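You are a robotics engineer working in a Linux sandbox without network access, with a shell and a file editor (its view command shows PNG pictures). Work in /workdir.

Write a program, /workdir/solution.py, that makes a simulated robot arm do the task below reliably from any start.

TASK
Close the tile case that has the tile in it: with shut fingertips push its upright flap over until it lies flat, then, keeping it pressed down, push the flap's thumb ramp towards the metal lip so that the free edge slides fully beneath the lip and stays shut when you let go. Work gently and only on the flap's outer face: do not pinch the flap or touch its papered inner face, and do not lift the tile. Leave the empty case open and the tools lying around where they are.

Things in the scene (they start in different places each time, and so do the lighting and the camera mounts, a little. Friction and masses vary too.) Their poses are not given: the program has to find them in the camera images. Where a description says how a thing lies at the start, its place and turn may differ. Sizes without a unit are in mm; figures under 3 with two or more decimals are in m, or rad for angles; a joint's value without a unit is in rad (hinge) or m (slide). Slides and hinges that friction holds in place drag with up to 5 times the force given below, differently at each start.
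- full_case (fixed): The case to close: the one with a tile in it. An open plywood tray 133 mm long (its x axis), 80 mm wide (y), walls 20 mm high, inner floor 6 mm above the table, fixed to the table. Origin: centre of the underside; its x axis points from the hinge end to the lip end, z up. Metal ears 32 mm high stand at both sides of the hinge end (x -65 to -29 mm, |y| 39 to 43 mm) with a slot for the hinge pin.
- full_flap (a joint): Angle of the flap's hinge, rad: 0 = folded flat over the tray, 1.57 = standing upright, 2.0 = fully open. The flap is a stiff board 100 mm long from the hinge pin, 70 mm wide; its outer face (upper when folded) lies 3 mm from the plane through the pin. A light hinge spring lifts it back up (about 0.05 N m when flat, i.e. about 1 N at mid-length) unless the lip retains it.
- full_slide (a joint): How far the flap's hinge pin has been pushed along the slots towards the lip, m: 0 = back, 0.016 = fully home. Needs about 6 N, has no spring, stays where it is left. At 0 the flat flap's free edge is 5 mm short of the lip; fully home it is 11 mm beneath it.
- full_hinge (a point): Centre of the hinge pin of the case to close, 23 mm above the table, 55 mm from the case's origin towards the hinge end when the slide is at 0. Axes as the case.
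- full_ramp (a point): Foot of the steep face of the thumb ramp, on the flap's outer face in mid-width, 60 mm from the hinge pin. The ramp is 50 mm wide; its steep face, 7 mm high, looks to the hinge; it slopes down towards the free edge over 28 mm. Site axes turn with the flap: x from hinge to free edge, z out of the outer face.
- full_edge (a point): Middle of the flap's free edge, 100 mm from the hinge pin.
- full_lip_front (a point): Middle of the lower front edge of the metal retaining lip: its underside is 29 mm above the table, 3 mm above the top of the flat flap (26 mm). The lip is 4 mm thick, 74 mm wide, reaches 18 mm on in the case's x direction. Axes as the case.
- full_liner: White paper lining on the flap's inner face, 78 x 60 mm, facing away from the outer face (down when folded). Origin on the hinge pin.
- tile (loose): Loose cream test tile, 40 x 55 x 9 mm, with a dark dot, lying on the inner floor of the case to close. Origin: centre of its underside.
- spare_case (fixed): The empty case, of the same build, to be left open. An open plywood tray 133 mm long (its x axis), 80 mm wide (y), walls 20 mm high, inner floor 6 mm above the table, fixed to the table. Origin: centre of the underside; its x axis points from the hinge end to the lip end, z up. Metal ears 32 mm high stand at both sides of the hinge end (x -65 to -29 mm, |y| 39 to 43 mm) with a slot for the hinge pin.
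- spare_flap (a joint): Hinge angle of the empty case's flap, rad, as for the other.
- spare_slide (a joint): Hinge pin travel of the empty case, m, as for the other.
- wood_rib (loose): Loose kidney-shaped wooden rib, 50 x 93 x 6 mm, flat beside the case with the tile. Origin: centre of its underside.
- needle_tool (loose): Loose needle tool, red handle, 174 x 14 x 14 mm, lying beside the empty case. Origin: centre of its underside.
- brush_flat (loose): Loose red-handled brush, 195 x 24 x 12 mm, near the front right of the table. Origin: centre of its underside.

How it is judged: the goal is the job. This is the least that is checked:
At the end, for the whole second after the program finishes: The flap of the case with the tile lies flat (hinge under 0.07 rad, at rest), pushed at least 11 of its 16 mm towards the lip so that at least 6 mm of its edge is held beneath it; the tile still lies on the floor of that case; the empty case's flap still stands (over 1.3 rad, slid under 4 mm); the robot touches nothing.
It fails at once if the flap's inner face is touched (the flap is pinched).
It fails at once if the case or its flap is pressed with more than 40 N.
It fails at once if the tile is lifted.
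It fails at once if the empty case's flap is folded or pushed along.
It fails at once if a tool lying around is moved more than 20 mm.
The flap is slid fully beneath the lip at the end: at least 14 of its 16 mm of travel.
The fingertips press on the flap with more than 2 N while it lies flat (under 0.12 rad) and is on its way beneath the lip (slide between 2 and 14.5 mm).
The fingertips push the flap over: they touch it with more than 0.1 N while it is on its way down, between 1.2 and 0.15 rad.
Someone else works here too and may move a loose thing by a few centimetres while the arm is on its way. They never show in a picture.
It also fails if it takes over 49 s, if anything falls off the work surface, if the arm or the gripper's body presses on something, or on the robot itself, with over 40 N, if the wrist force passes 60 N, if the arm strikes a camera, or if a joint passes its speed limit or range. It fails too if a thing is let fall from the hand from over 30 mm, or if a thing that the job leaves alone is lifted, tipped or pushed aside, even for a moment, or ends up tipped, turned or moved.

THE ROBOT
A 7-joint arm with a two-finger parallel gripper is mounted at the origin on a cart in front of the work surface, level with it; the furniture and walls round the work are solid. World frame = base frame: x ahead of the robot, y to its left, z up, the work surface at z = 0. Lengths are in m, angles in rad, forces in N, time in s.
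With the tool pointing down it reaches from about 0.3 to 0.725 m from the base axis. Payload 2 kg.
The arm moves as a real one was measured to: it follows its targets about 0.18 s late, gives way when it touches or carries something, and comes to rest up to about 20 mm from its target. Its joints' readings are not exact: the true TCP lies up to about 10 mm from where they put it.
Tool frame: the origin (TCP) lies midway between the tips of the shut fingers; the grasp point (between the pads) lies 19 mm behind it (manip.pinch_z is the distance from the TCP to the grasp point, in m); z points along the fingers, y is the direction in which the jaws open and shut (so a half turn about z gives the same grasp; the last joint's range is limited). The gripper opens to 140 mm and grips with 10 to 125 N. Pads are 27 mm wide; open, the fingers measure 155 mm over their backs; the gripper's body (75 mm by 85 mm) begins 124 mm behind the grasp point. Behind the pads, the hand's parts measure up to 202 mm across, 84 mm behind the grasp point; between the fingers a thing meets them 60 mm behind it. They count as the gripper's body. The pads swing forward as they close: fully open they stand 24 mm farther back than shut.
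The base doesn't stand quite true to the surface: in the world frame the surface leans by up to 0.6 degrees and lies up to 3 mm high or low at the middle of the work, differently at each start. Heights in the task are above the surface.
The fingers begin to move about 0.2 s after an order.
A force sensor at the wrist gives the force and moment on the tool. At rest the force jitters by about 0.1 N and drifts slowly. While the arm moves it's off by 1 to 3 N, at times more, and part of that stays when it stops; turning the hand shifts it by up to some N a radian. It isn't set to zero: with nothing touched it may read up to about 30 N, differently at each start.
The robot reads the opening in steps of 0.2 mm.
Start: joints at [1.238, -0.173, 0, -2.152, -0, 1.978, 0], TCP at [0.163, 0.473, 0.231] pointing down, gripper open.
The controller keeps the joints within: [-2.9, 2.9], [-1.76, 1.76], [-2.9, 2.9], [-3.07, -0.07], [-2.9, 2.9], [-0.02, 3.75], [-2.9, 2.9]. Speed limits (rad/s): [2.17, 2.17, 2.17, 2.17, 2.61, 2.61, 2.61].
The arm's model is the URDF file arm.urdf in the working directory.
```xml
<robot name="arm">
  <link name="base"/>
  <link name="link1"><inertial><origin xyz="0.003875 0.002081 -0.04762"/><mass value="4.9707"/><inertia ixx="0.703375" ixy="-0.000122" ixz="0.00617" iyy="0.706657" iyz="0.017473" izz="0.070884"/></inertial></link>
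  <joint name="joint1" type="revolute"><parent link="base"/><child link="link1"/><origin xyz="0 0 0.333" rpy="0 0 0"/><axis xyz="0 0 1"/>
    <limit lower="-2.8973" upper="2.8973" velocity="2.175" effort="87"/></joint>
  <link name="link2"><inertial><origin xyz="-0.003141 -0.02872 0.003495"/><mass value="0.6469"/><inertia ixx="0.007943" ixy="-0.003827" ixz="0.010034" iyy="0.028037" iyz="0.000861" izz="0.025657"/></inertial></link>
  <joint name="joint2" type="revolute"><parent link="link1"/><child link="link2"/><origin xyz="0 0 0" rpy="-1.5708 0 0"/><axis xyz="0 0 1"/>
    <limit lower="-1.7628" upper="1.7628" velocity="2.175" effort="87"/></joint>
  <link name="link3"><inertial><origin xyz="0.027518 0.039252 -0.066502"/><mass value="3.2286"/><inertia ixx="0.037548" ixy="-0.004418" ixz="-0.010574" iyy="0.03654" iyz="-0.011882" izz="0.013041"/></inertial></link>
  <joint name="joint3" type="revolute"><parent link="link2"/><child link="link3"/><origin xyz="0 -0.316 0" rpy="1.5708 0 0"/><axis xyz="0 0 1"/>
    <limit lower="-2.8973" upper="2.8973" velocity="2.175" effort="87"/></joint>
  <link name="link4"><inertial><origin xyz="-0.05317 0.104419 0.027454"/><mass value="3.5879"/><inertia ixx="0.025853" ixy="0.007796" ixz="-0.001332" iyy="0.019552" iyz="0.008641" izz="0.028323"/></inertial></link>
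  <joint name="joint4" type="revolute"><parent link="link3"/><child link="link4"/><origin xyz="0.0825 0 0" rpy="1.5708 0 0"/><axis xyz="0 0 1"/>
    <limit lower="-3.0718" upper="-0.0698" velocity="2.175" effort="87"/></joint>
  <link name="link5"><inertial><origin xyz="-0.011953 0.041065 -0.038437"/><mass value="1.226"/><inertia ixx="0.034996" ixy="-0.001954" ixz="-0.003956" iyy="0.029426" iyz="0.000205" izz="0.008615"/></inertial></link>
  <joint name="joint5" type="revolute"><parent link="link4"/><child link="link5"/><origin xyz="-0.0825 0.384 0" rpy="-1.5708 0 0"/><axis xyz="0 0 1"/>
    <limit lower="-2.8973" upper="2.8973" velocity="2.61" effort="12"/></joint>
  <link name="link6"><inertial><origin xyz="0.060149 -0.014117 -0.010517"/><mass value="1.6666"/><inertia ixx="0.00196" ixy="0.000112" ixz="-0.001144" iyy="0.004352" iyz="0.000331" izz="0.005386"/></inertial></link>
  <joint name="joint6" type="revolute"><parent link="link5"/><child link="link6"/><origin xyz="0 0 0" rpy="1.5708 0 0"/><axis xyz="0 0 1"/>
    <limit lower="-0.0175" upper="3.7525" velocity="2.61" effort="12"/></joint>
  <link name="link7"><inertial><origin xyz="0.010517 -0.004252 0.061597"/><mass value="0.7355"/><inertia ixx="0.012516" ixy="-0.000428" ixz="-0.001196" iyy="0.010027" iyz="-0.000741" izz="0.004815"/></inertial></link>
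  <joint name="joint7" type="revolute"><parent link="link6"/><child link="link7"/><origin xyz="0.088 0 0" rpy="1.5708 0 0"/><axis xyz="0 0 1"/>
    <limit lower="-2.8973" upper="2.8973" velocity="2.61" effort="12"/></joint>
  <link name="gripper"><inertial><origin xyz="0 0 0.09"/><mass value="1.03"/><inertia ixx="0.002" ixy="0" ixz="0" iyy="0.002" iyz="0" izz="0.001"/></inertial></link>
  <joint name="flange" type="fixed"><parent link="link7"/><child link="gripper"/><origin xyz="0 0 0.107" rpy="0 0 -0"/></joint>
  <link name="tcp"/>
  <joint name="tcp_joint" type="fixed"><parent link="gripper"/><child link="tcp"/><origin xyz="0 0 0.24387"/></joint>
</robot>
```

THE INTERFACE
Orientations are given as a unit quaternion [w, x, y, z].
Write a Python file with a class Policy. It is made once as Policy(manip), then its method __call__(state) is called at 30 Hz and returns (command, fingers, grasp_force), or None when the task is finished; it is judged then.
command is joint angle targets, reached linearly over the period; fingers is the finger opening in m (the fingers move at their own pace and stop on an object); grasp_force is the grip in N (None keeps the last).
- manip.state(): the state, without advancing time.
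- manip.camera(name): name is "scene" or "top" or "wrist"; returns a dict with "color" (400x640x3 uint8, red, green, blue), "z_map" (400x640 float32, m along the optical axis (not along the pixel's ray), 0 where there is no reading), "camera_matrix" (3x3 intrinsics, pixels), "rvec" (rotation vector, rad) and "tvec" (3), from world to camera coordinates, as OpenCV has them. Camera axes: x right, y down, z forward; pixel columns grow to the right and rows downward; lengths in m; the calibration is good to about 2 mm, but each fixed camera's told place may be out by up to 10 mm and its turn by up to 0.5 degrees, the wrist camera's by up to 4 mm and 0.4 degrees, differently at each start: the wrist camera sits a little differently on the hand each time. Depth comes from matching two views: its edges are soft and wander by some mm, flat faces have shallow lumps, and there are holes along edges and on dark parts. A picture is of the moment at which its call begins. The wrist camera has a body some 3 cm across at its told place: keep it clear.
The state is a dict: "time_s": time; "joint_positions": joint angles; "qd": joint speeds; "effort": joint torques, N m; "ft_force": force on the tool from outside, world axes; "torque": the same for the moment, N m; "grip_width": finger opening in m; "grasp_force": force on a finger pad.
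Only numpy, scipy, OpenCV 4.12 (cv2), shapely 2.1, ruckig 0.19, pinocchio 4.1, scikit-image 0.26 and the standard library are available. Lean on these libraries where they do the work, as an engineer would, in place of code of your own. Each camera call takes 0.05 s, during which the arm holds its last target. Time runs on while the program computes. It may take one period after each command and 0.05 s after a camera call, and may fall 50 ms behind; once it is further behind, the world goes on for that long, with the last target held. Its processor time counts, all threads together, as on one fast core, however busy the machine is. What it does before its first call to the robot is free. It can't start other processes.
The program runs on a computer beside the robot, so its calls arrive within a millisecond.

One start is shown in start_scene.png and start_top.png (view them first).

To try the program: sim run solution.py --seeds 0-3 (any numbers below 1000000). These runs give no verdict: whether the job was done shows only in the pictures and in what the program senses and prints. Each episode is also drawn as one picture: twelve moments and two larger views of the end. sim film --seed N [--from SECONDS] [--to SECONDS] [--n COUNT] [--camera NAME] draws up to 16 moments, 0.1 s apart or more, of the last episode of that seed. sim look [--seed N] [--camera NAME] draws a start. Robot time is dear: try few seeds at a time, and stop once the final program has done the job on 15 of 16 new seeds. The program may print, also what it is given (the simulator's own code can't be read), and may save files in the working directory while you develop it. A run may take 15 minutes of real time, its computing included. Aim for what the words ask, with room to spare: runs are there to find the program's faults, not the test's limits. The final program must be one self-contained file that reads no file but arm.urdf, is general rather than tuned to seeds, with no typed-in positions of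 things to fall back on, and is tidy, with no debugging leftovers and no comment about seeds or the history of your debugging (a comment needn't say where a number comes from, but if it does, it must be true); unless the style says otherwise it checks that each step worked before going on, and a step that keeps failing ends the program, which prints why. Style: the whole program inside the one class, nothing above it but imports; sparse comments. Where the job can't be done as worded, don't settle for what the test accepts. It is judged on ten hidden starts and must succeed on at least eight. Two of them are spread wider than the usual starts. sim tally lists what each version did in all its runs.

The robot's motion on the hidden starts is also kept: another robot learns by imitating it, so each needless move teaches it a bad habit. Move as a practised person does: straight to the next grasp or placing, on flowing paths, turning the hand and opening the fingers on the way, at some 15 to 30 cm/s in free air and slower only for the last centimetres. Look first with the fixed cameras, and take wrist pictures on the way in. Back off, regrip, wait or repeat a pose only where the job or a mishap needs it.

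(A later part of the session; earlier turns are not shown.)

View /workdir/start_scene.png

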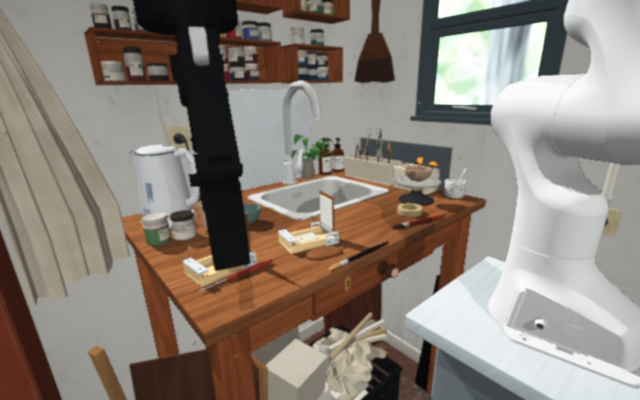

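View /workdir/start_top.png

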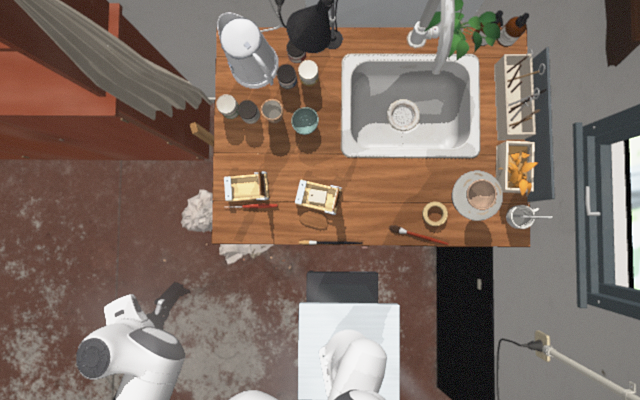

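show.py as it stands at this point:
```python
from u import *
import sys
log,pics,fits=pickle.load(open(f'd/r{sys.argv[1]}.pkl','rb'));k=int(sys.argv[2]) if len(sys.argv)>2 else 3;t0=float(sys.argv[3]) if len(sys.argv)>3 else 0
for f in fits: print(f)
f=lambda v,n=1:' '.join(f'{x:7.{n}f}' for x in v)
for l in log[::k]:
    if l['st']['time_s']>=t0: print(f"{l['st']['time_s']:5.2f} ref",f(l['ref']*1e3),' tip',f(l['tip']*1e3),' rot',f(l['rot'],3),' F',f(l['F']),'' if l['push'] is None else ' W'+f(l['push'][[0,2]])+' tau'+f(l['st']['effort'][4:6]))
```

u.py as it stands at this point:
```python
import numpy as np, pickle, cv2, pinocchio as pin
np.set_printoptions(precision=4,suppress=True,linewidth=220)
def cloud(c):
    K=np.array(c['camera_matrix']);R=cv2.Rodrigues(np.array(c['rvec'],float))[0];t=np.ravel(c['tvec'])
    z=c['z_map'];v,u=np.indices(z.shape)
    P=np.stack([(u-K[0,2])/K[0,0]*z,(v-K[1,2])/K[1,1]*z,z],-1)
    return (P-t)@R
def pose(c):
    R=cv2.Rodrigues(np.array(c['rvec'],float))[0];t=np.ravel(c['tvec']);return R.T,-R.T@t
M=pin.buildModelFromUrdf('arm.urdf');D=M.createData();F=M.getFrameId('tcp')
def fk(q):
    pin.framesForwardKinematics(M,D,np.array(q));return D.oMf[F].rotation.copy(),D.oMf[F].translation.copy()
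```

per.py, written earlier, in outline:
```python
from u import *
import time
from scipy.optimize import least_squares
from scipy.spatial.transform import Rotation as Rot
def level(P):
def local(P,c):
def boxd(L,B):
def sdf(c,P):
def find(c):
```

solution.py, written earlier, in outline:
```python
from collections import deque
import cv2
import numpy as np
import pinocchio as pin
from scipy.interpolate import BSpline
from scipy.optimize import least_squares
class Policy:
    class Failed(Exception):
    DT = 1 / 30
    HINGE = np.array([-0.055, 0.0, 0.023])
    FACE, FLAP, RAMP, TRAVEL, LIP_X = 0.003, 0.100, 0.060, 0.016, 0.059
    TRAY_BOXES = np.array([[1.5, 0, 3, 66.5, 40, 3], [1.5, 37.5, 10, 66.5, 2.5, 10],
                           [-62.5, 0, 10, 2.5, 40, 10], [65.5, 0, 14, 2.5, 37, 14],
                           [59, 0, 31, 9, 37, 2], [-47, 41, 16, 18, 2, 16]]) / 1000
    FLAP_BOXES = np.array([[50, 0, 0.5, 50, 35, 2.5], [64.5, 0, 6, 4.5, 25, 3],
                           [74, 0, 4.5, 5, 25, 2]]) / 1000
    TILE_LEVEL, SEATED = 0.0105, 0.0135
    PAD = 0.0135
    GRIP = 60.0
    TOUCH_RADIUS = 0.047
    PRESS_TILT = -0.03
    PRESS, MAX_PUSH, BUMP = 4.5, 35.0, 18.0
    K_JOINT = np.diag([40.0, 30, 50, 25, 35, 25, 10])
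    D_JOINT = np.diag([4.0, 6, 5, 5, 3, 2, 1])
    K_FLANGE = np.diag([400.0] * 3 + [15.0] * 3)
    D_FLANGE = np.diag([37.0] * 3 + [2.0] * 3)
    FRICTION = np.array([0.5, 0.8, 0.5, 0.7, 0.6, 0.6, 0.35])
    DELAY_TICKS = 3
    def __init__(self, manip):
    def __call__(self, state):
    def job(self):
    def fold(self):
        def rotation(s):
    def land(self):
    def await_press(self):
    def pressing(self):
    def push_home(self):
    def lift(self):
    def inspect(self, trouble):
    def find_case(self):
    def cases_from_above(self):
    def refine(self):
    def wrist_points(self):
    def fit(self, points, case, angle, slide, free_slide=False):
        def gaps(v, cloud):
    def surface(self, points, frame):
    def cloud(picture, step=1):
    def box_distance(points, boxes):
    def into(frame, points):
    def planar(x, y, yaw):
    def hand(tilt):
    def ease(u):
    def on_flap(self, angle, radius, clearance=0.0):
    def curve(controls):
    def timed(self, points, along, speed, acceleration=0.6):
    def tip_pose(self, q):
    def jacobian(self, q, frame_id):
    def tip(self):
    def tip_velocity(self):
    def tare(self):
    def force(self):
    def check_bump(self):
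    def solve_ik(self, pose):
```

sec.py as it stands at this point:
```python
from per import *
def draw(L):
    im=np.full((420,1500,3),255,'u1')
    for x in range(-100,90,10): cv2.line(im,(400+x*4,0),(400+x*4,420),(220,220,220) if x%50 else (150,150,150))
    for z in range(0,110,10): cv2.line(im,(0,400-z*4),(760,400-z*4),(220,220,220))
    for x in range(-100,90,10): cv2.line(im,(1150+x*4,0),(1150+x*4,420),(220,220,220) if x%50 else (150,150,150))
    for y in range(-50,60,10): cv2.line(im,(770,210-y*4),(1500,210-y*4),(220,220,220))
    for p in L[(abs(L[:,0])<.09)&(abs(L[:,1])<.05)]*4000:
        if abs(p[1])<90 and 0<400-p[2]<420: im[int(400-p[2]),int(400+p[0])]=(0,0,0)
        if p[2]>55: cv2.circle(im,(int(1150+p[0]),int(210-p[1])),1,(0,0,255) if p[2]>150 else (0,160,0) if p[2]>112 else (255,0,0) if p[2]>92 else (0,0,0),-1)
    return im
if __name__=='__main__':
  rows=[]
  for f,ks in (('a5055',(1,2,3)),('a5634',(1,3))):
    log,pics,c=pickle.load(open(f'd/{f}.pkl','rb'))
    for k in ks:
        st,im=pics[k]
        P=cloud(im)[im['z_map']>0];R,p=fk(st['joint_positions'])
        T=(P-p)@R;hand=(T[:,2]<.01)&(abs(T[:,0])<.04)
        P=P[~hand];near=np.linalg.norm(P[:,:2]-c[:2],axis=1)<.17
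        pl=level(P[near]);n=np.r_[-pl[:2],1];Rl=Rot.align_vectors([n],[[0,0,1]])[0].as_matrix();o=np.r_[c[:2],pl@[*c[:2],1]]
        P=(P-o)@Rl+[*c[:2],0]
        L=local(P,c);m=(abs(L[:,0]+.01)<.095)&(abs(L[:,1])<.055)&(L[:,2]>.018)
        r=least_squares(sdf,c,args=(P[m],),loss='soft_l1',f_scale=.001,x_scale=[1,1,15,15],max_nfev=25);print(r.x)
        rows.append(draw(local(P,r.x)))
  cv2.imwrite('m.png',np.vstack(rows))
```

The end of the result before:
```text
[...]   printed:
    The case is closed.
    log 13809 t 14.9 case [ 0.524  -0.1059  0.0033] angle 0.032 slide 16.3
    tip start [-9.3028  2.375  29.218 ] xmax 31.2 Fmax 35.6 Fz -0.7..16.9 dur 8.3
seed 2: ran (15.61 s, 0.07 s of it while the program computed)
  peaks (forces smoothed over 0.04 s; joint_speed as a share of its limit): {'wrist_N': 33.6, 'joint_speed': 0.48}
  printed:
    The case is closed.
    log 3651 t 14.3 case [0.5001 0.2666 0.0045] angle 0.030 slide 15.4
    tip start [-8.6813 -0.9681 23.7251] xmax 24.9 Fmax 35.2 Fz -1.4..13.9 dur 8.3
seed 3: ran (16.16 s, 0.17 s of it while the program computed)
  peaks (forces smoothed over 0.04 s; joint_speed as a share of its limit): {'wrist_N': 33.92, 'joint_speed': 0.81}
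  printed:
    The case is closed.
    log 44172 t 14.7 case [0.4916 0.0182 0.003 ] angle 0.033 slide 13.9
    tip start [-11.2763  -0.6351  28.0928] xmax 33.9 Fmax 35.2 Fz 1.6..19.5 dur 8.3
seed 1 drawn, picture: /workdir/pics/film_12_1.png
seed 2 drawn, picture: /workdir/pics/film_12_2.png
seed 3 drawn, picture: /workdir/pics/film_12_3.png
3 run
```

```bash
cd /workdir; python3 show.py 13809 4 2 | head -70;python3 show.py 44172 4 2.5 | head -70; python3 show.py 3651 4 20; cat > sec2.py <<'E'
from u import *
from sec import draw
import sys
from solution import Policy
rows=[];ims=[]
for n in sys.argv[1:]:
    log,pics,fits=pickle.load(open(f'd/r{n}.pkl','rb'))
    for nm,st,im in pics[4:6]+pics[-1:]:
        class Mn:
            def state(_): return st
            def camera(_,n): return im
        p=Policy(Mn());p.case=pin.SE3(log[-1]['case']);pts,case=p.wrist_points()
        rows.append(draw(p.into(case.actInv(p.case),pts)));ims.append(im['color'][...,::-1])
cv2.imwrite('m.png',np.hstack([np.vstack(rows),np.vstack([cv2.resize(i[100:340,200:440],(420,420)) for i in ims])]))
E
sed -i 's/^from per import \*/from u import */' sec.py; python3 sec2.py 13809
```

View /workdir/m.png

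```text
(0.0, array([ 0.6211,  0.2907, -0.008 ,  0.009 , -0.0008,  1.109 ,  1.7031,  0.    ]), 0.03592933099999995)
(0.0, array([ 0.5045, -0.085 , -0.0089,  0.0059, -0.0068,  1.8741,  1.632 ,  0.    ]), 0.04388406899999997)
(2.35, array([ 0.5241, -0.109 ,  0.0039, -0.0081,  0.0303,  1.9387,  1.6301,  0.    ]), 0.04791396399999992)
(2.7667, array([ 0.5232, -0.1104, -0.0002, -0.0067,  0.0254,  1.9247,  1.5914,  0.    ]), 0.06800023499999996)
(3.2167, array([ 0.5228, -0.1096, -0.0016, -0.0069,  0.0241,  1.9232,  1.5864,  0.    ]), 0.04997593399999989)
(6.0, array([ 0.5221, -0.1018,  0.0036, -0.0182,  0.0142,  1.9492, -0.0067,  0.0083]), 0.043893123000000145)
(8.0167, array([ 0.5205, -0.0996,  0.0038, -0.0176,  0.0129,  1.9422, -0.0276,  0.0126]), 0.09954521899999991)
(10.5333, array([ 0.5205, -0.099 ,  0.0037, -0.017 ,  0.0127,  1.9409, -0.0042,  0.0129]), 0.06797294599999981)
(14.8833, array([ 0.524 , -0.1059,  0.0033, -0.0132,  0.0178,  1.9373,  0.0323,  0.0163]), 0.11595691399999986)
 2.05 ref   143.8    46.9   204.0  tip   172.6    52.9   205.7  rot  -0.007  -0.212  -0.203  F     0.4    -2.0    -1.3 
 2.18 ref   104.7    38.8   201.5  tip   132.1    45.0   203.2  rot  -0.004  -0.229  -0.157  F     1.1    -3.0    -1.5 
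 2.32 ref    65.6    30.6   198.8  tip    93.4    37.0   200.9  rot  -0.002  -0.249  -0.115  F     0.7    -3.3    -0.6 
 2.50 ref    26.6    22.5   195.7  tip    48.9    27.8   195.0  rot   0.000  -0.282  -0.087  F    -0.8    -3.2    -2.0 
 2.63 ref   -12.4    14.5   191.6  tip    20.5    23.4   192.5  rot   0.003  -0.295  -0.065  F     1.9    -2.5    -0.5 
 2.77 ref   -48.8     7.4   184.5  tip   -15.9    17.2   188.1  rot   0.010  -0.304  -0.037  F     1.1    -2.5    -0.2 
 2.95 ref   -77.2     2.7   170.4  tip   -58.9     4.1   176.8  rot   0.005  -0.325  -0.016  F    -0.0    -2.9    -0.6 
 3.08 ref   -95.5     0.5   150.6  tip   -78.6    -2.0   161.7  rot  -0.004  -0.335  -0.011  F    -0.1    -3.4    -1.8 
 3.22 ref  -103.8     0.0   128.0  tip   -92.8    -2.8   143.7  rot  -0.004  -0.335  -0.008  F     0.3    -3.4    -1.4 
 3.40 ref  -103.8     0.0   107.1  tip  -101.0    -3.9   119.1  rot  -0.006  -0.328  -0.006  F     0.2    -3.1    -1.6 
 3.53 ref   -98.0     0.0    90.2  tip   -99.2    -4.4   104.6  rot  -0.008  -0.322  -0.000  F     1.1    -2.8    -1.7 
 3.67 ref   -88.4     0.0    78.3  tip   -93.1    -4.1    90.1  rot  -0.006  -0.316   0.005  F     1.0    -3.3    -1.9 
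 3.80 ref   -76.8     0.0    72.3  tip   -82.9    -3.8    78.0  rot  -0.005  -0.316   0.005  F     1.4    -3.9    -1.8 
 3.93 ref   -65.2     0.0    70.3  tip   -72.5    -1.5    70.3  rot  -0.002  -0.314   0.003  F     1.5    -2.9    -2.3 
 4.07 ref   -53.9     0.0    69.8  tip   -63.2     0.9    67.8  rot   0.002  -0.309   0.002  F     1.2    -3.4    -2.0 
 4.20 ref   -43.3     0.0    68.3  tip   -53.0     0.2    68.1  rot  -0.001  -0.269  -0.000  F    -0.4    -2.8    -1.2 
 4.33 ref   -33.6     0.0    64.6  tip   -42.2    -0.3    68.0  rot  -0.002  -0.185  -0.001  F     0.3    -3.4    -0.1 
 4.47 ref   -25.4     0.0    59.2  tip   -31.7    -0.7    65.5  rot  -0.002  -0.090  -0.002  F     1.7    -3.8     0.9 
 4.60 ref   -18.8     0.0    52.7  tip   -23.2    -0.6    61.2  rot  -0.002  -0.008  -0.002  F     0.0     0.0     0.0 
 4.73 ref   -14.4     0.0    46.2  tip   -18.1     0.8    56.0  rot  -0.000   0.045  -0.002  F     0.0     0.0     0.0 
 4.87 ref   -11.7     0.0    40.6  tip   -15.9     2.1    50.4  rot   0.003   0.056  -0.001  F     0.4     0.2     0.6 
 5.00 ref   -10.3     0.0    35.9  tip   -13.6     2.8    43.7  rot   0.003   0.045   0.001  F    -0.5     0.9     1.1 
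 5.13 ref    -9.6     0.0    31.9  tip   -10.6     2.8    36.4  rot   0.003   0.035   0.002  F    -0.4     0.2     0.5 
 5.27 ref    -9.1     0.0    27.9  tip    -9.3     2.8    29.9  rot   0.002   0.029   0.002  F    -0.7     0.8     1.5 
 5.40 ref    -9.0     0.0    27.9  tip    -9.2     2.4    29.3  rot   0.003   0.029   0.002  F     0.7     7.6    16.0  W    5.0     1.1 tau    1.0     2.3
 5.53 ref    -8.9     0.0    27.9  tip    -9.1     2.4    29.6  rot   0.004   0.030   0.002  F    -2.8     4.6     9.7  W    6.7     4.0 tau    1.3     2.1
 5.67 ref    -8.8     0.0    27.9  tip    -9.0     2.5    29.8  rot   0.004   0.030   0.003  F    -3.9     4.1     7.5  W    8.5     5.6 tau    1.7     2.0
 5.80 ref    -8.7     0.0    27.9  tip    -8.9     2.5    29.8  rot   0.004   0.030   0.003  F    -5.3     3.6     6.2  W   10.2     6.4 tau    2.0     1.8
 5.93 ref    -8.6     0.0    27.9  tip    -8.8     2.5    29.9  rot   0.005   0.030   0.003  F    -6.5     3.1     5.4  W   11.9     6.9 tau    2.4     1.8
 6.12 ref    -7.8     0.0    27.9  tip    -8.0     2.5    29.9  rot   0.005   0.029   0.003  F    -7.8     2.2     4.8  W   13.4     7.0 tau    2.5     1.5
 6.25 ref    -5.3     0.0    27.9  tip    -5.5     2.2    29.8  rot   0.005   0.025   0.003  F    -7.9     1.9     5.4  W   14.4     7.2 tau    2.7     1.4
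 6.38 ref    -2.2     0.0    27.9  tip    -2.4     1.8    29.8  rot   0.005   0.022   0.006  F    -8.9     2.0     5.6  W   15.1     7.6 tau    2.8     1.4
 6.52 ref     2.1     0.0    27.9  tip     2.0     1.6    29.8  rot   0.006   0.019   0.007  F    -9.3     1.1     5.6  W   15.4     8.1 tau    2.8     1.5
 6.65 ref     7.9     0.0    27.9  tip     7.8     1.5    29.8  rot   0.008   0.018   0.006  F    -8.8     0.7     5.5  W   15.3     8.5 tau    2.8     1.8
 6.78 ref    14.0     0.0    27.9  tip    13.8     1.8    30.0  rot   0.011   0.019   0.003  F   -10.2    -0.4     3.9  W   15.0     8.8 tau    2.8     2.0
 6.92 ref    14.7     0.0    27.9  tip    14.6     1.9    30.3  rot   0.009   0.026  -0.001  F   -12.9    -1.8    -0.1  W   16.5     7.0 tau    3.0     2.0
 7.05 ref    16.7     0.0    27.9  tip    16.6     1.8    30.0  rot   0.006   0.031  -0.001  F   -13.4    -1.3     3.4  W   17.5     6.1 tau    3.3     2.0
 7.18 ref    20.1     0.0    27.9  tip    19.9     1.7    29.9  rot   0.005   0.034   0.001  F   -12.8    -0.1     5.3  W   18.1     6.2 tau    3.3     2.2
 7.32 ref    24.1     0.0    27.9  tip    23.9     1.6    29.9  rot   0.006   0.035   0.003  F   -13.4     0.5     6.2  W   18.5     6.8 tau    3.5     2.3
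 7.45 ref    28.5     0.0    27.9  tip    28.3     1.5    30.0  rot   0.005   0.034   0.003  F   -13.1     0.6     6.3  W   18.7     7.5 tau    3.7     2.5
 7.58 ref    30.0     0.0    27.9  tip    29.9     1.6    30.3  rot   0.003   0.036   0.002  F   -15.7    -0.3     3.2  W   19.8     7.6 tau    3.8     2.4
 7.72 ref    30.2     0.0    27.9  tip    30.0     1.7    30.3  rot  -0.001   0.038   0.000  F   -17.2    -0.7     3.3  W   21.2     7.1 tau    4.1     2.2
 7.85 ref    30.3     0.0    27.9  tip    30.1     1.6    30.3  rot  -0.003   0.039   0.000  F   -18.3    -0.8     3.7  W   22.5     6.8 tau    4.3     2.2
 7.98 ref    30.3     0.0    27.9  tip    30.2     1.6    30.3  rot  -0.003   0.039   0.000  F   -19.6    -0.9     3.7  W   23.7     6.4 tau    4.6     2.2
 8.17 ref    30.4     0.0    27.9  tip    30.3     1.6    30.3  rot  -0.003   0.038  -0.000  F   -20.8    -1.0     3.5  W   24.9     6.1 tau    4.9     2.2
 8.30 ref    30.5     0.0    27.9  tip    30.3     1.7    30.3  rot  -0.003   0.038  -0.001  F   -22.1    -1.1     3.3  W   25.9     5.6 tau    5.1     2.0
 8.43 ref    30.6     0.0    27.9  tip    30.4     1.7    30.3  rot  -0.003   0.037  -0.001  F   -23.3    -1.4     3.1  W   26.9     5.1 tau    5.4     2.0
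 8.57 ref    30.7     0.0    27.9  tip    30.5     1.7    30.3  rot  -0.003   0.037  -0.002  F   -24.4    -1.3     3.0  W   27.8     4.5 tau    5.5     1.9
 8.70 ref    30.7     0.0    27.9  tip    30.6     1.7    30.2  rot  -0.003   0.036  -0.002  F   -25.3    -1.4     2.9  W   28.7     3.9 tau    5.8     2.0
 8.83 ref    30.8     0.0    27.9  tip    30.7     1.7    30.1  rot  -0.003   0.036  -0.003  F   -26.4    -1.4     3.7  W   29.4     3.4 tau    5.8     1.9
 8.97 ref    30.9     0.0    27.9  tip    30.7     1.7    30.0  rot  -0.003   0.035  -0.003  F   -27.2    -1.2     4.7  W   30.2     3.4 tau    6.0     1.8
 9.10 ref    30.9     0.0    27.9  tip    30.8     1.6    30.0  rot  -0.004   0.034  -0.003  F   -27.9    -0.8     5.2  W   30.9     3.6 tau    6.2     1.9
 9.23 ref    31.0     0.0    27.9  tip    30.8     1.5    29.9  rot  -0.004   0.034  -0.004  F   -28.5    -0.3     5.5  W   31.6     4.0 tau    6.3     1.9
 9.37 ref    31.1     0.0    27.9  tip    30.9     1.4    29.9  rot  -0.004   0.033  -0.004  F   -29.1     0.2     5.6  W   32.3     4.4 tau    6.4     1.9
 9.50 ref    31.1     0.0    27.9  tip    30.9     1.3    29.9  rot  -0.004   0.033  -0.004  F   -29.6     0.6     5.6  W   32.9     4.8 tau    6.5     1.7
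 9.63 ref    31.1     0.0    27.9  tip    31.0     1.3    29.9  rot  -0.005   0.033  -0.004  F   -30.2     0.9     5.7  W   33.5     5.3 tau    6.7     1.6
 9.77 ref    31.2     0.0    27.9  tip    31.0     1.2    29.9  rot  -0.005   0.032  -0.004  F   -30.7     1.2     5.8  W   34.2     5.8 tau    6.7     1.5
 9.90 ref    31.2     0.0    27.9  tip    31.0     1.2    29.9  rot  -0.005   0.032  -0.004  F   -31.2     1.5     5.7  W   34.8     6.3 tau    6.8     1.5
10.03 ref    31.2     0.0    27.9  tip    31.1     1.1    29.9  rot  -0.005   0.032  -0.004  F   -31.6     1.6     5.6  W   35.4     6.8 tau    6.9     1.3
10.17 ref    31.3     0.0    27.9  tip    31.1     1.2    29.9  rot  -0.005   0.032  -0.004  F   -32.0     1.5     5.7  W   35.9     7.2 tau    6.9     1.1
10.30 ref    31.3     0.0    27.9  tip    31.1     1.2    30.0  rot  -0.004   0.031  -0.005  F   -32.8     0.9     4.7  W   36.5     7.5 tau    7.0     1.0
(0.0, array([ 0.52  ,  0.3096,  0.0037, -0.007 , -0.0006,  1.2076,  1.5653,  0.    ]), 0.08760715899999982)
(0.0, array([ 0.481 ,  0.0103,  0.004 , -0.0067,  0.0023,  1.6329,  1.7619,  0.    ]), 0.08363212099999995)
(2.0833, array([ 0.4908,  0.0122,  0.0035, -0.0338,  0.0137,  1.6391,  1.8186,  0.    ]), 0.07533930399999988)
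(2.5, array([ 0.4914,  0.0089, -0.0003, -0.0293,  0.0176,  1.6372,  1.8094,  0.    ]), 0.07160540800000015)
(2.9833, array([ 0.4887,  0.0091, -0.003 , -0.0265,  0.0199,  1.6326,  1.8119,  0.    ]), 0.08761171800000023)
(6.4333, array([ 0.4869,  0.0205,  0.0027, -0.0378,  0.0029,  1.66  ,  0.016 , -0.0025]), 0.0952286550000001)
(7.85, array([ 0.4881,  0.0219,  0.0029, -0.0377,  0.001 ,  1.6437,  0.0008, -0.0322]), 0.10775941099999997)
(14.7, array([ 0.4916,  0.0182,  0.003 , -0.0378,  0.0059,  1.6381,  0.0335,  0.0139]), 0.11455692100000014)
 2.62 ref   -72.9    12.1   178.0  tip   -57.4    17.3   184.3  rot   0.004  -0.427  -0.013  F    -1.3    -0.3    -0.5 
 2.75 ref   -96.1     4.0   161.4  tip   -80.1     9.2   175.0  rot   0.006  -0.439  -0.009  F    -0.7    -0.2     1.2 
 2.88 ref  -110.4     0.5   139.7  tip   -95.9     6.0   157.8  rot   0.011  -0.447  -0.004  F    -0.6     0.2     0.9 
 3.07 ref  -115.5     0.0   116.7  tip  -108.9     2.4   126.0  rot   0.007  -0.455  -0.003  F    -1.2     0.6     0.4 
 3.20 ref  -112.8     0.0    96.8  tip  -109.0     0.6   108.6  rot   0.002  -0.465  -0.002  F    -0.3     0.6    -0.1 
 3.33 ref  -104.5     0.0    81.7  tip  -105.6    -1.1    94.8  rot  -0.005  -0.464   0.001  F    -0.8     0.4     0.1 
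 3.47 ref   -93.0     0.0    72.3  tip   -97.9    -2.5    82.9  rot  -0.009  -0.460   0.002  F    -0.2     1.0     0.3 
 3.60 ref   -80.8     0.0    68.7  tip   -86.5    -3.2    74.5  rot  -0.009  -0.458   0.002  F     0.2     0.9     0.2 
 3.73 ref   -69.1     0.0    68.7  tip   -76.4    -2.1    70.2  rot  -0.005  -0.449   0.001  F     0.3     0.4     0.4 
 3.87 ref   -57.9     0.0    69.6  tip   -68.4    -0.3    68.3  rot  -0.001  -0.433   0.001  F    -1.0     0.8    -0.3 
 4.00 ref   -47.1     0.0    69.1  tip   -57.8    -0.5    69.3  rot  -0.000  -0.372  -0.001  F    -2.0     0.4     0.5 
 4.13 ref   -37.1     0.0    66.2  tip   -45.4    -0.8    69.9  rot  -0.000  -0.266  -0.002  F    -0.7     0.2     0.9 
 4.27 ref   -28.4     0.0    61.4  tip   -34.5    -0.8    67.1  rot  -0.001  -0.146  -0.002  F     0.3    -0.3     1.3 
 4.40 ref   -21.2     0.0    55.2  tip   -26.9    -0.6    61.8  rot  -0.002  -0.038  -0.002  F     0.5     0.3     1.7 
 4.53 ref   -15.9     0.0    48.6  tip   -22.1    -0.4    55.7  rot  -0.004   0.037  -0.001  F     0.0     0.0     0.0 
 4.67 ref   -12.7     0.0    42.6  tip   -19.5    -0.4    49.2  rot  -0.004   0.065   0.000  F     0.1    -0.0     0.3 
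 4.80 ref   -10.8     0.0    37.6  tip   -16.9    -0.4    42.8  rot  -0.004   0.052   0.002  F    -0.8    -0.1     0.4 
 4.93 ref    -9.9     0.0    33.4  tip   -13.4    -0.1    36.4  rot  -0.003   0.033   0.002  F    -1.9    -0.9    -0.4 
 5.07 ref    -9.4     0.0    29.5  tip   -11.7    -0.0    30.8  rot  -0.003   0.022   0.001  F    -3.2    -1.9    -0.2 
 5.20 ref    -9.2     0.0    27.5  tip   -11.3    -0.7    28.1  rot  -0.002   0.020  -0.002  F    -3.4     7.8    19.5  W    4.2    -0.8 tau   -0.3     3.1
 5.33 ref    -8.9     0.0    27.5  tip   -11.0    -0.5    28.3  rot   0.001   0.024  -0.000  F    -7.6     3.1     9.0  W    5.9     2.9 tau    1.3     2.8
 5.47 ref    -8.4     0.0    27.5  tip   -10.6    -0.6    28.5  rot   0.001   0.027   0.002  F    -8.4     2.0     4.7  W    7.5     3.5 tau    1.7     3.0
 5.60 ref    -5.0     0.0    27.5  tip    -7.2    -0.8    28.6  rot   0.001   0.026   0.009  F    -7.3    -0.2     3.3  W    8.1     3.1 tau    2.1     3.0
 5.73 ref     1.5     0.0    27.5  tip    -0.7    -0.9    28.7  rot   0.002   0.023   0.015  F    -6.2    -0.2     2.9  W    7.7     2.5 tau    1.8     2.9
 5.87 ref     9.5     0.0    27.5  tip     7.4    -1.1    28.9  rot   0.002   0.020   0.014  F    -5.4    -0.3     1.6  W    6.8     1.5 tau    1.7     2.9
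 6.00 ref    17.7     0.0    27.5  tip    15.5    -1.3    28.9  rot   0.002   0.019   0.010  F    -6.7    -0.6     2.3  W    5.9     0.5 tau    1.7     2.7
 6.13 ref    18.1     0.0    27.5  tip    16.0    -1.4    28.8  rot   0.002   0.027   0.001  F   -10.1    -0.4     2.5  W    7.5    -0.3 tau    1.6     2.9
 6.27 ref    18.3     0.0    27.5  tip    16.1    -1.3    28.8  rot   0.002   0.032  -0.003  F   -11.6    -0.5     2.9  W    9.2    -1.0 tau    1.9     3.1
 6.40 ref    18.4     0.0    27.5  tip    16.2    -1.2    28.9  rot   0.002   0.035  -0.003  F   -13.1    -1.4     2.1  W   10.9    -1.8 tau    2.1     3.4
 6.58 ref    18.8     0.0    27.5  tip    16.7    -1.2    28.8  rot   0.002   0.035  -0.002  F   -13.6    -1.7     2.4  W   12.4    -2.7 tau    2.4     3.7
 6.72 ref    20.1     0.0    27.5  tip    17.9    -1.1    28.8  rot   0.002   0.035  -0.000  F   -13.6    -1.8     2.7  W   13.6    -3.4 tau    2.7     3.9
 6.85 ref    22.5     0.0    27.5  tip    20.3    -1.2    28.8  rot   0.001   0.035   0.002  F   -13.9    -1.5     2.9  W   14.5    -4.1 tau    2.9     4.0
 6.98 ref    26.1     0.0    27.5  tip    24.0    -1.3    28.7  rot   0.000   0.033   0.004  F   -13.8    -0.8     4.9  W   14.9    -4.3 tau    3.0     4.2
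 7.12 ref    30.4     0.0    27.5  tip    28.2    -1.3    28.6  rot  -0.000   0.030   0.004  F   -14.1    -0.3     6.7  W   15.1    -3.6 tau    3.0     4.3
 7.25 ref    34.9     0.0    27.5  tip    32.8    -1.4    28.7  rot  -0.001   0.029   0.003  F   -17.4    -0.2     6.2  W   15.2    -2.7 tau    2.9     4.5
 7.38 ref    34.8     0.0    27.5  tip    32.7    -1.5    28.9  rot  -0.001   0.030  -0.001  F   -18.8     0.7     5.3  W   16.5    -2.3 tau    3.0     4.7
 7.52 ref    34.9     0.0    27.5  tip    32.7    -1.6    28.9  rot  -0.001   0.030  -0.002  F   -20.0     0.7     5.2  W   17.8    -2.0 tau    3.1     5.0
 7.65 ref    35.0     0.0    27.5  tip    32.8    -1.6    28.9  rot  -0.001   0.030  -0.002  F   -21.2     0.5     5.4  W   18.9    -1.7 tau    3.3     5.1
 7.78 ref    35.1     0.0    27.5  tip    32.9    -1.6    28.9  rot  -0.001   0.030  -0.002  F   -22.4     0.3     5.2  W   19.9    -1.3 tau    3.5     5.3
 7.97 ref    35.2     0.0    27.5  tip    33.0    -1.6    28.9  rot  -0.001   0.030  -0.002  F   -23.7     0.2     5.3  W   20.9    -1.0 tau    3.7     5.4
 8.10 ref    35.2     0.0    27.5  tip    33.1    -1.6    28.9  rot  -0.001   0.030  -0.002  F   -24.5     0.1     5.2  W   21.8    -0.7 tau    3.8     5.6
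 8.23 ref    35.3     0.0    27.5  tip    33.1    -1.6    28.9  rot  -0.001   0.030  -0.002  F   -25.4     0.0     5.1  W   22.6    -0.4 tau    4.0     5.7
 8.37 ref    35.4     0.0    27.5  tip    33.2    -1.6    28.9  rot  -0.001   0.030  -0.001  F   -26.4     0.0     4.9  W   23.4    -0.2 tau    4.0     5.8
 8.50 ref    35.4     0.0    27.5  tip    33.3    -1.6    28.9  rot  -0.001   0.030  -0.001  F   -27.2     0.1     4.7  W   24.1    -0.1 tau    4.2     5.9
 8.63 ref    35.5     0.0    27.5  tip    33.3    -1.6    29.0  rot  -0.001   0.031  -0.001  F   -27.8    -0.0     4.4  W   24.8    -0.1 tau    4.2     6.0
 8.77 ref    35.6     0.0    27.5  tip    33.4    -1.6    29.0  rot  -0.001   0.031  -0.001  F   -28.6    -0.0     4.4  W   25.5    -0.1 tau    4.3     6.1
 8.90 ref    35.6     0.0    27.5  tip    33.5    -1.6    29.0  rot  -0.001   0.031  -0.001  F   -29.2    -0.1     4.3  W   26.2    -0.2 tau    4.5     6.2
 9.03 ref    35.7     0.0    27.5  tip    33.5    -1.6    29.0  rot  -0.001   0.031  -0.000  F   -29.9    -0.3     4.3  W   26.8    -0.3 tau    4.5     6.3
 9.17 ref    35.7     0.0    27.5  tip    33.6    -1.6    29.0  rot  -0.001   0.031  -0.000  F   -30.6    -0.3     4.3  W   27.5    -0.3 tau    4.7     6.4
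 9.30 ref    35.8     0.0    27.5  tip    33.6    -1.6    29.0  rot  -0.001   0.031  -0.000  F   -31.2    -0.3     4.4  W   28.1    -0.4 tau    4.7     6.5
 9.43 ref    35.8     0.0    27.5  tip    33.7    -1.6    29.0  rot  -0.001   0.031  -0.000  F   -31.8    -0.3     4.3  W   28.6    -0.5 tau    4.9     6.6
 9.57 ref    35.9     0.0    27.5  tip    33.7    -1.6    29.0  rot  -0.001   0.031  -0.000  F   -32.4    -0.4     4.4  W   29.2    -0.5 tau    4.9     6.7
 9.70 ref    35.9     0.0    27.5  tip    33.8    -1.6    29.0  rot  -0.001   0.031   0.000  F   -33.0    -0.4     4.3  W   29.7    -0.6 tau    5.0     6.7
 9.83 ref    36.0     0.0    27.5  tip    33.8    -1.6    29.0  rot  -0.001   0.031   0.000  F   -33.6    -0.4     4.2  W   30.2    -0.7 tau    5.1     6.9
 9.97 ref    36.0     0.0    27.5  tip    33.8    -1.6    29.0  rot  -0.001   0.031   0.000  F   -34.2    -0.4     4.1  W   30.6    -0.8 tau    5.1     6.9
10.10 ref    36.0     0.0    27.5  tip    33.9    -1.6    29.0  rot  -0.001   0.031   0.000  F   -34.3    -0.5     4.1  W   30.8    -1.0 tau    5.2     6.9
10.23 ref    36.0     0.0    27.5  tip    33.9    -1.6    29.0  rot  -0.001   0.031   0.000  F   -34.7    -0.4     4.1  W   30.9    -1.1 tau    5.2     7.0
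10.37 ref    36.0     0.0    27.5  tip    33.9    -1.6    29.0  rot  -0.001   0.031   0.000  F   -34.6    -0.4     4.0  W   30.9    -1.3 tau    5.2     7.0
10.50 ref    36.0     0.0    27.5  tip    33.9    -1.6    29.0  rot  -0.001   0.031   0.000  F   -34.7    -0.3     4.1  W   30.9    -1.5 tau    5.2     7.0
10.63 ref    36.0     0.0    27.5  tip    33.9    -1.7    29.0  rot  -0.001   0.031   0.000  F   -34.6    -0.2     4.3  W   31.0    -1.6 tau    5.2     7.0
10.77 ref    36.0     0.0    27.5  tip    33.9    -1.7    29.0  rot  -0.001   0.031   0.000  F   -34.8    -0.2     4.4  W   31.0    -1.7 tau    5.3     7.0
10.90 ref    36.0     0.0    27.5  tip    33.9    -1.7    28.9  rot  -0.001   0.031   0.000  F   -34.8     0.0     4.5  W   31.0    -1.7 tau    5.3     6.9
(0.0, array([ 0.5051, -0.0154,  0.0044, -0.0047, -0.0101,  1.296 ,  1.7907,  0.    ]), 0.10329328599999998)
(0.0, array([ 0.5013,  0.2741,  0.0068, -0.0037, -0.0105,  1.1985,  1.6917,  0.    ]), 0.07937350100000007)
(1.325, array([ 0.5009,  0.2721,  0.0087, -0.0194, -0.0153,  1.2419,  1.6683,  0.    ]), 0.08801049999999999)
(1.7417, array([ 0.5006,  0.2684,  0.0066, -0.0192, -0.0097,  1.2377,  1.6611,  0.    ]), 0.03588422000000002)
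(2.2583, array([ 0.499 ,  0.2669,  0.0042, -0.0189, -0.005 ,  1.2373,  1.6601,  0.    ]), 0.06790068000000016)
(5.4083, array([ 0.4973,  0.2706,  0.0041, -0.0201, -0.005 ,  1.248 ,  0.0037, -0.0029]), 0.1079835809999996)
(6.825, array([ 0.4982,  0.2705,  0.0044, -0.0208, -0.0069,  1.2349,  0.0203,  0.013 ]), 0.07598058899999982)
(8.875, array([ 0.4981,  0.2715,  0.0046, -0.0217, -0.0082,  1.2418,  0.0008,  0.0131]), 0.11965632799999959)
(14.2583, array([ 0.5001,  0.2666,  0.0045, -0.0221, -0.0059,  1.2361,  0.0301,  0.0154]), 0.079315829)
```

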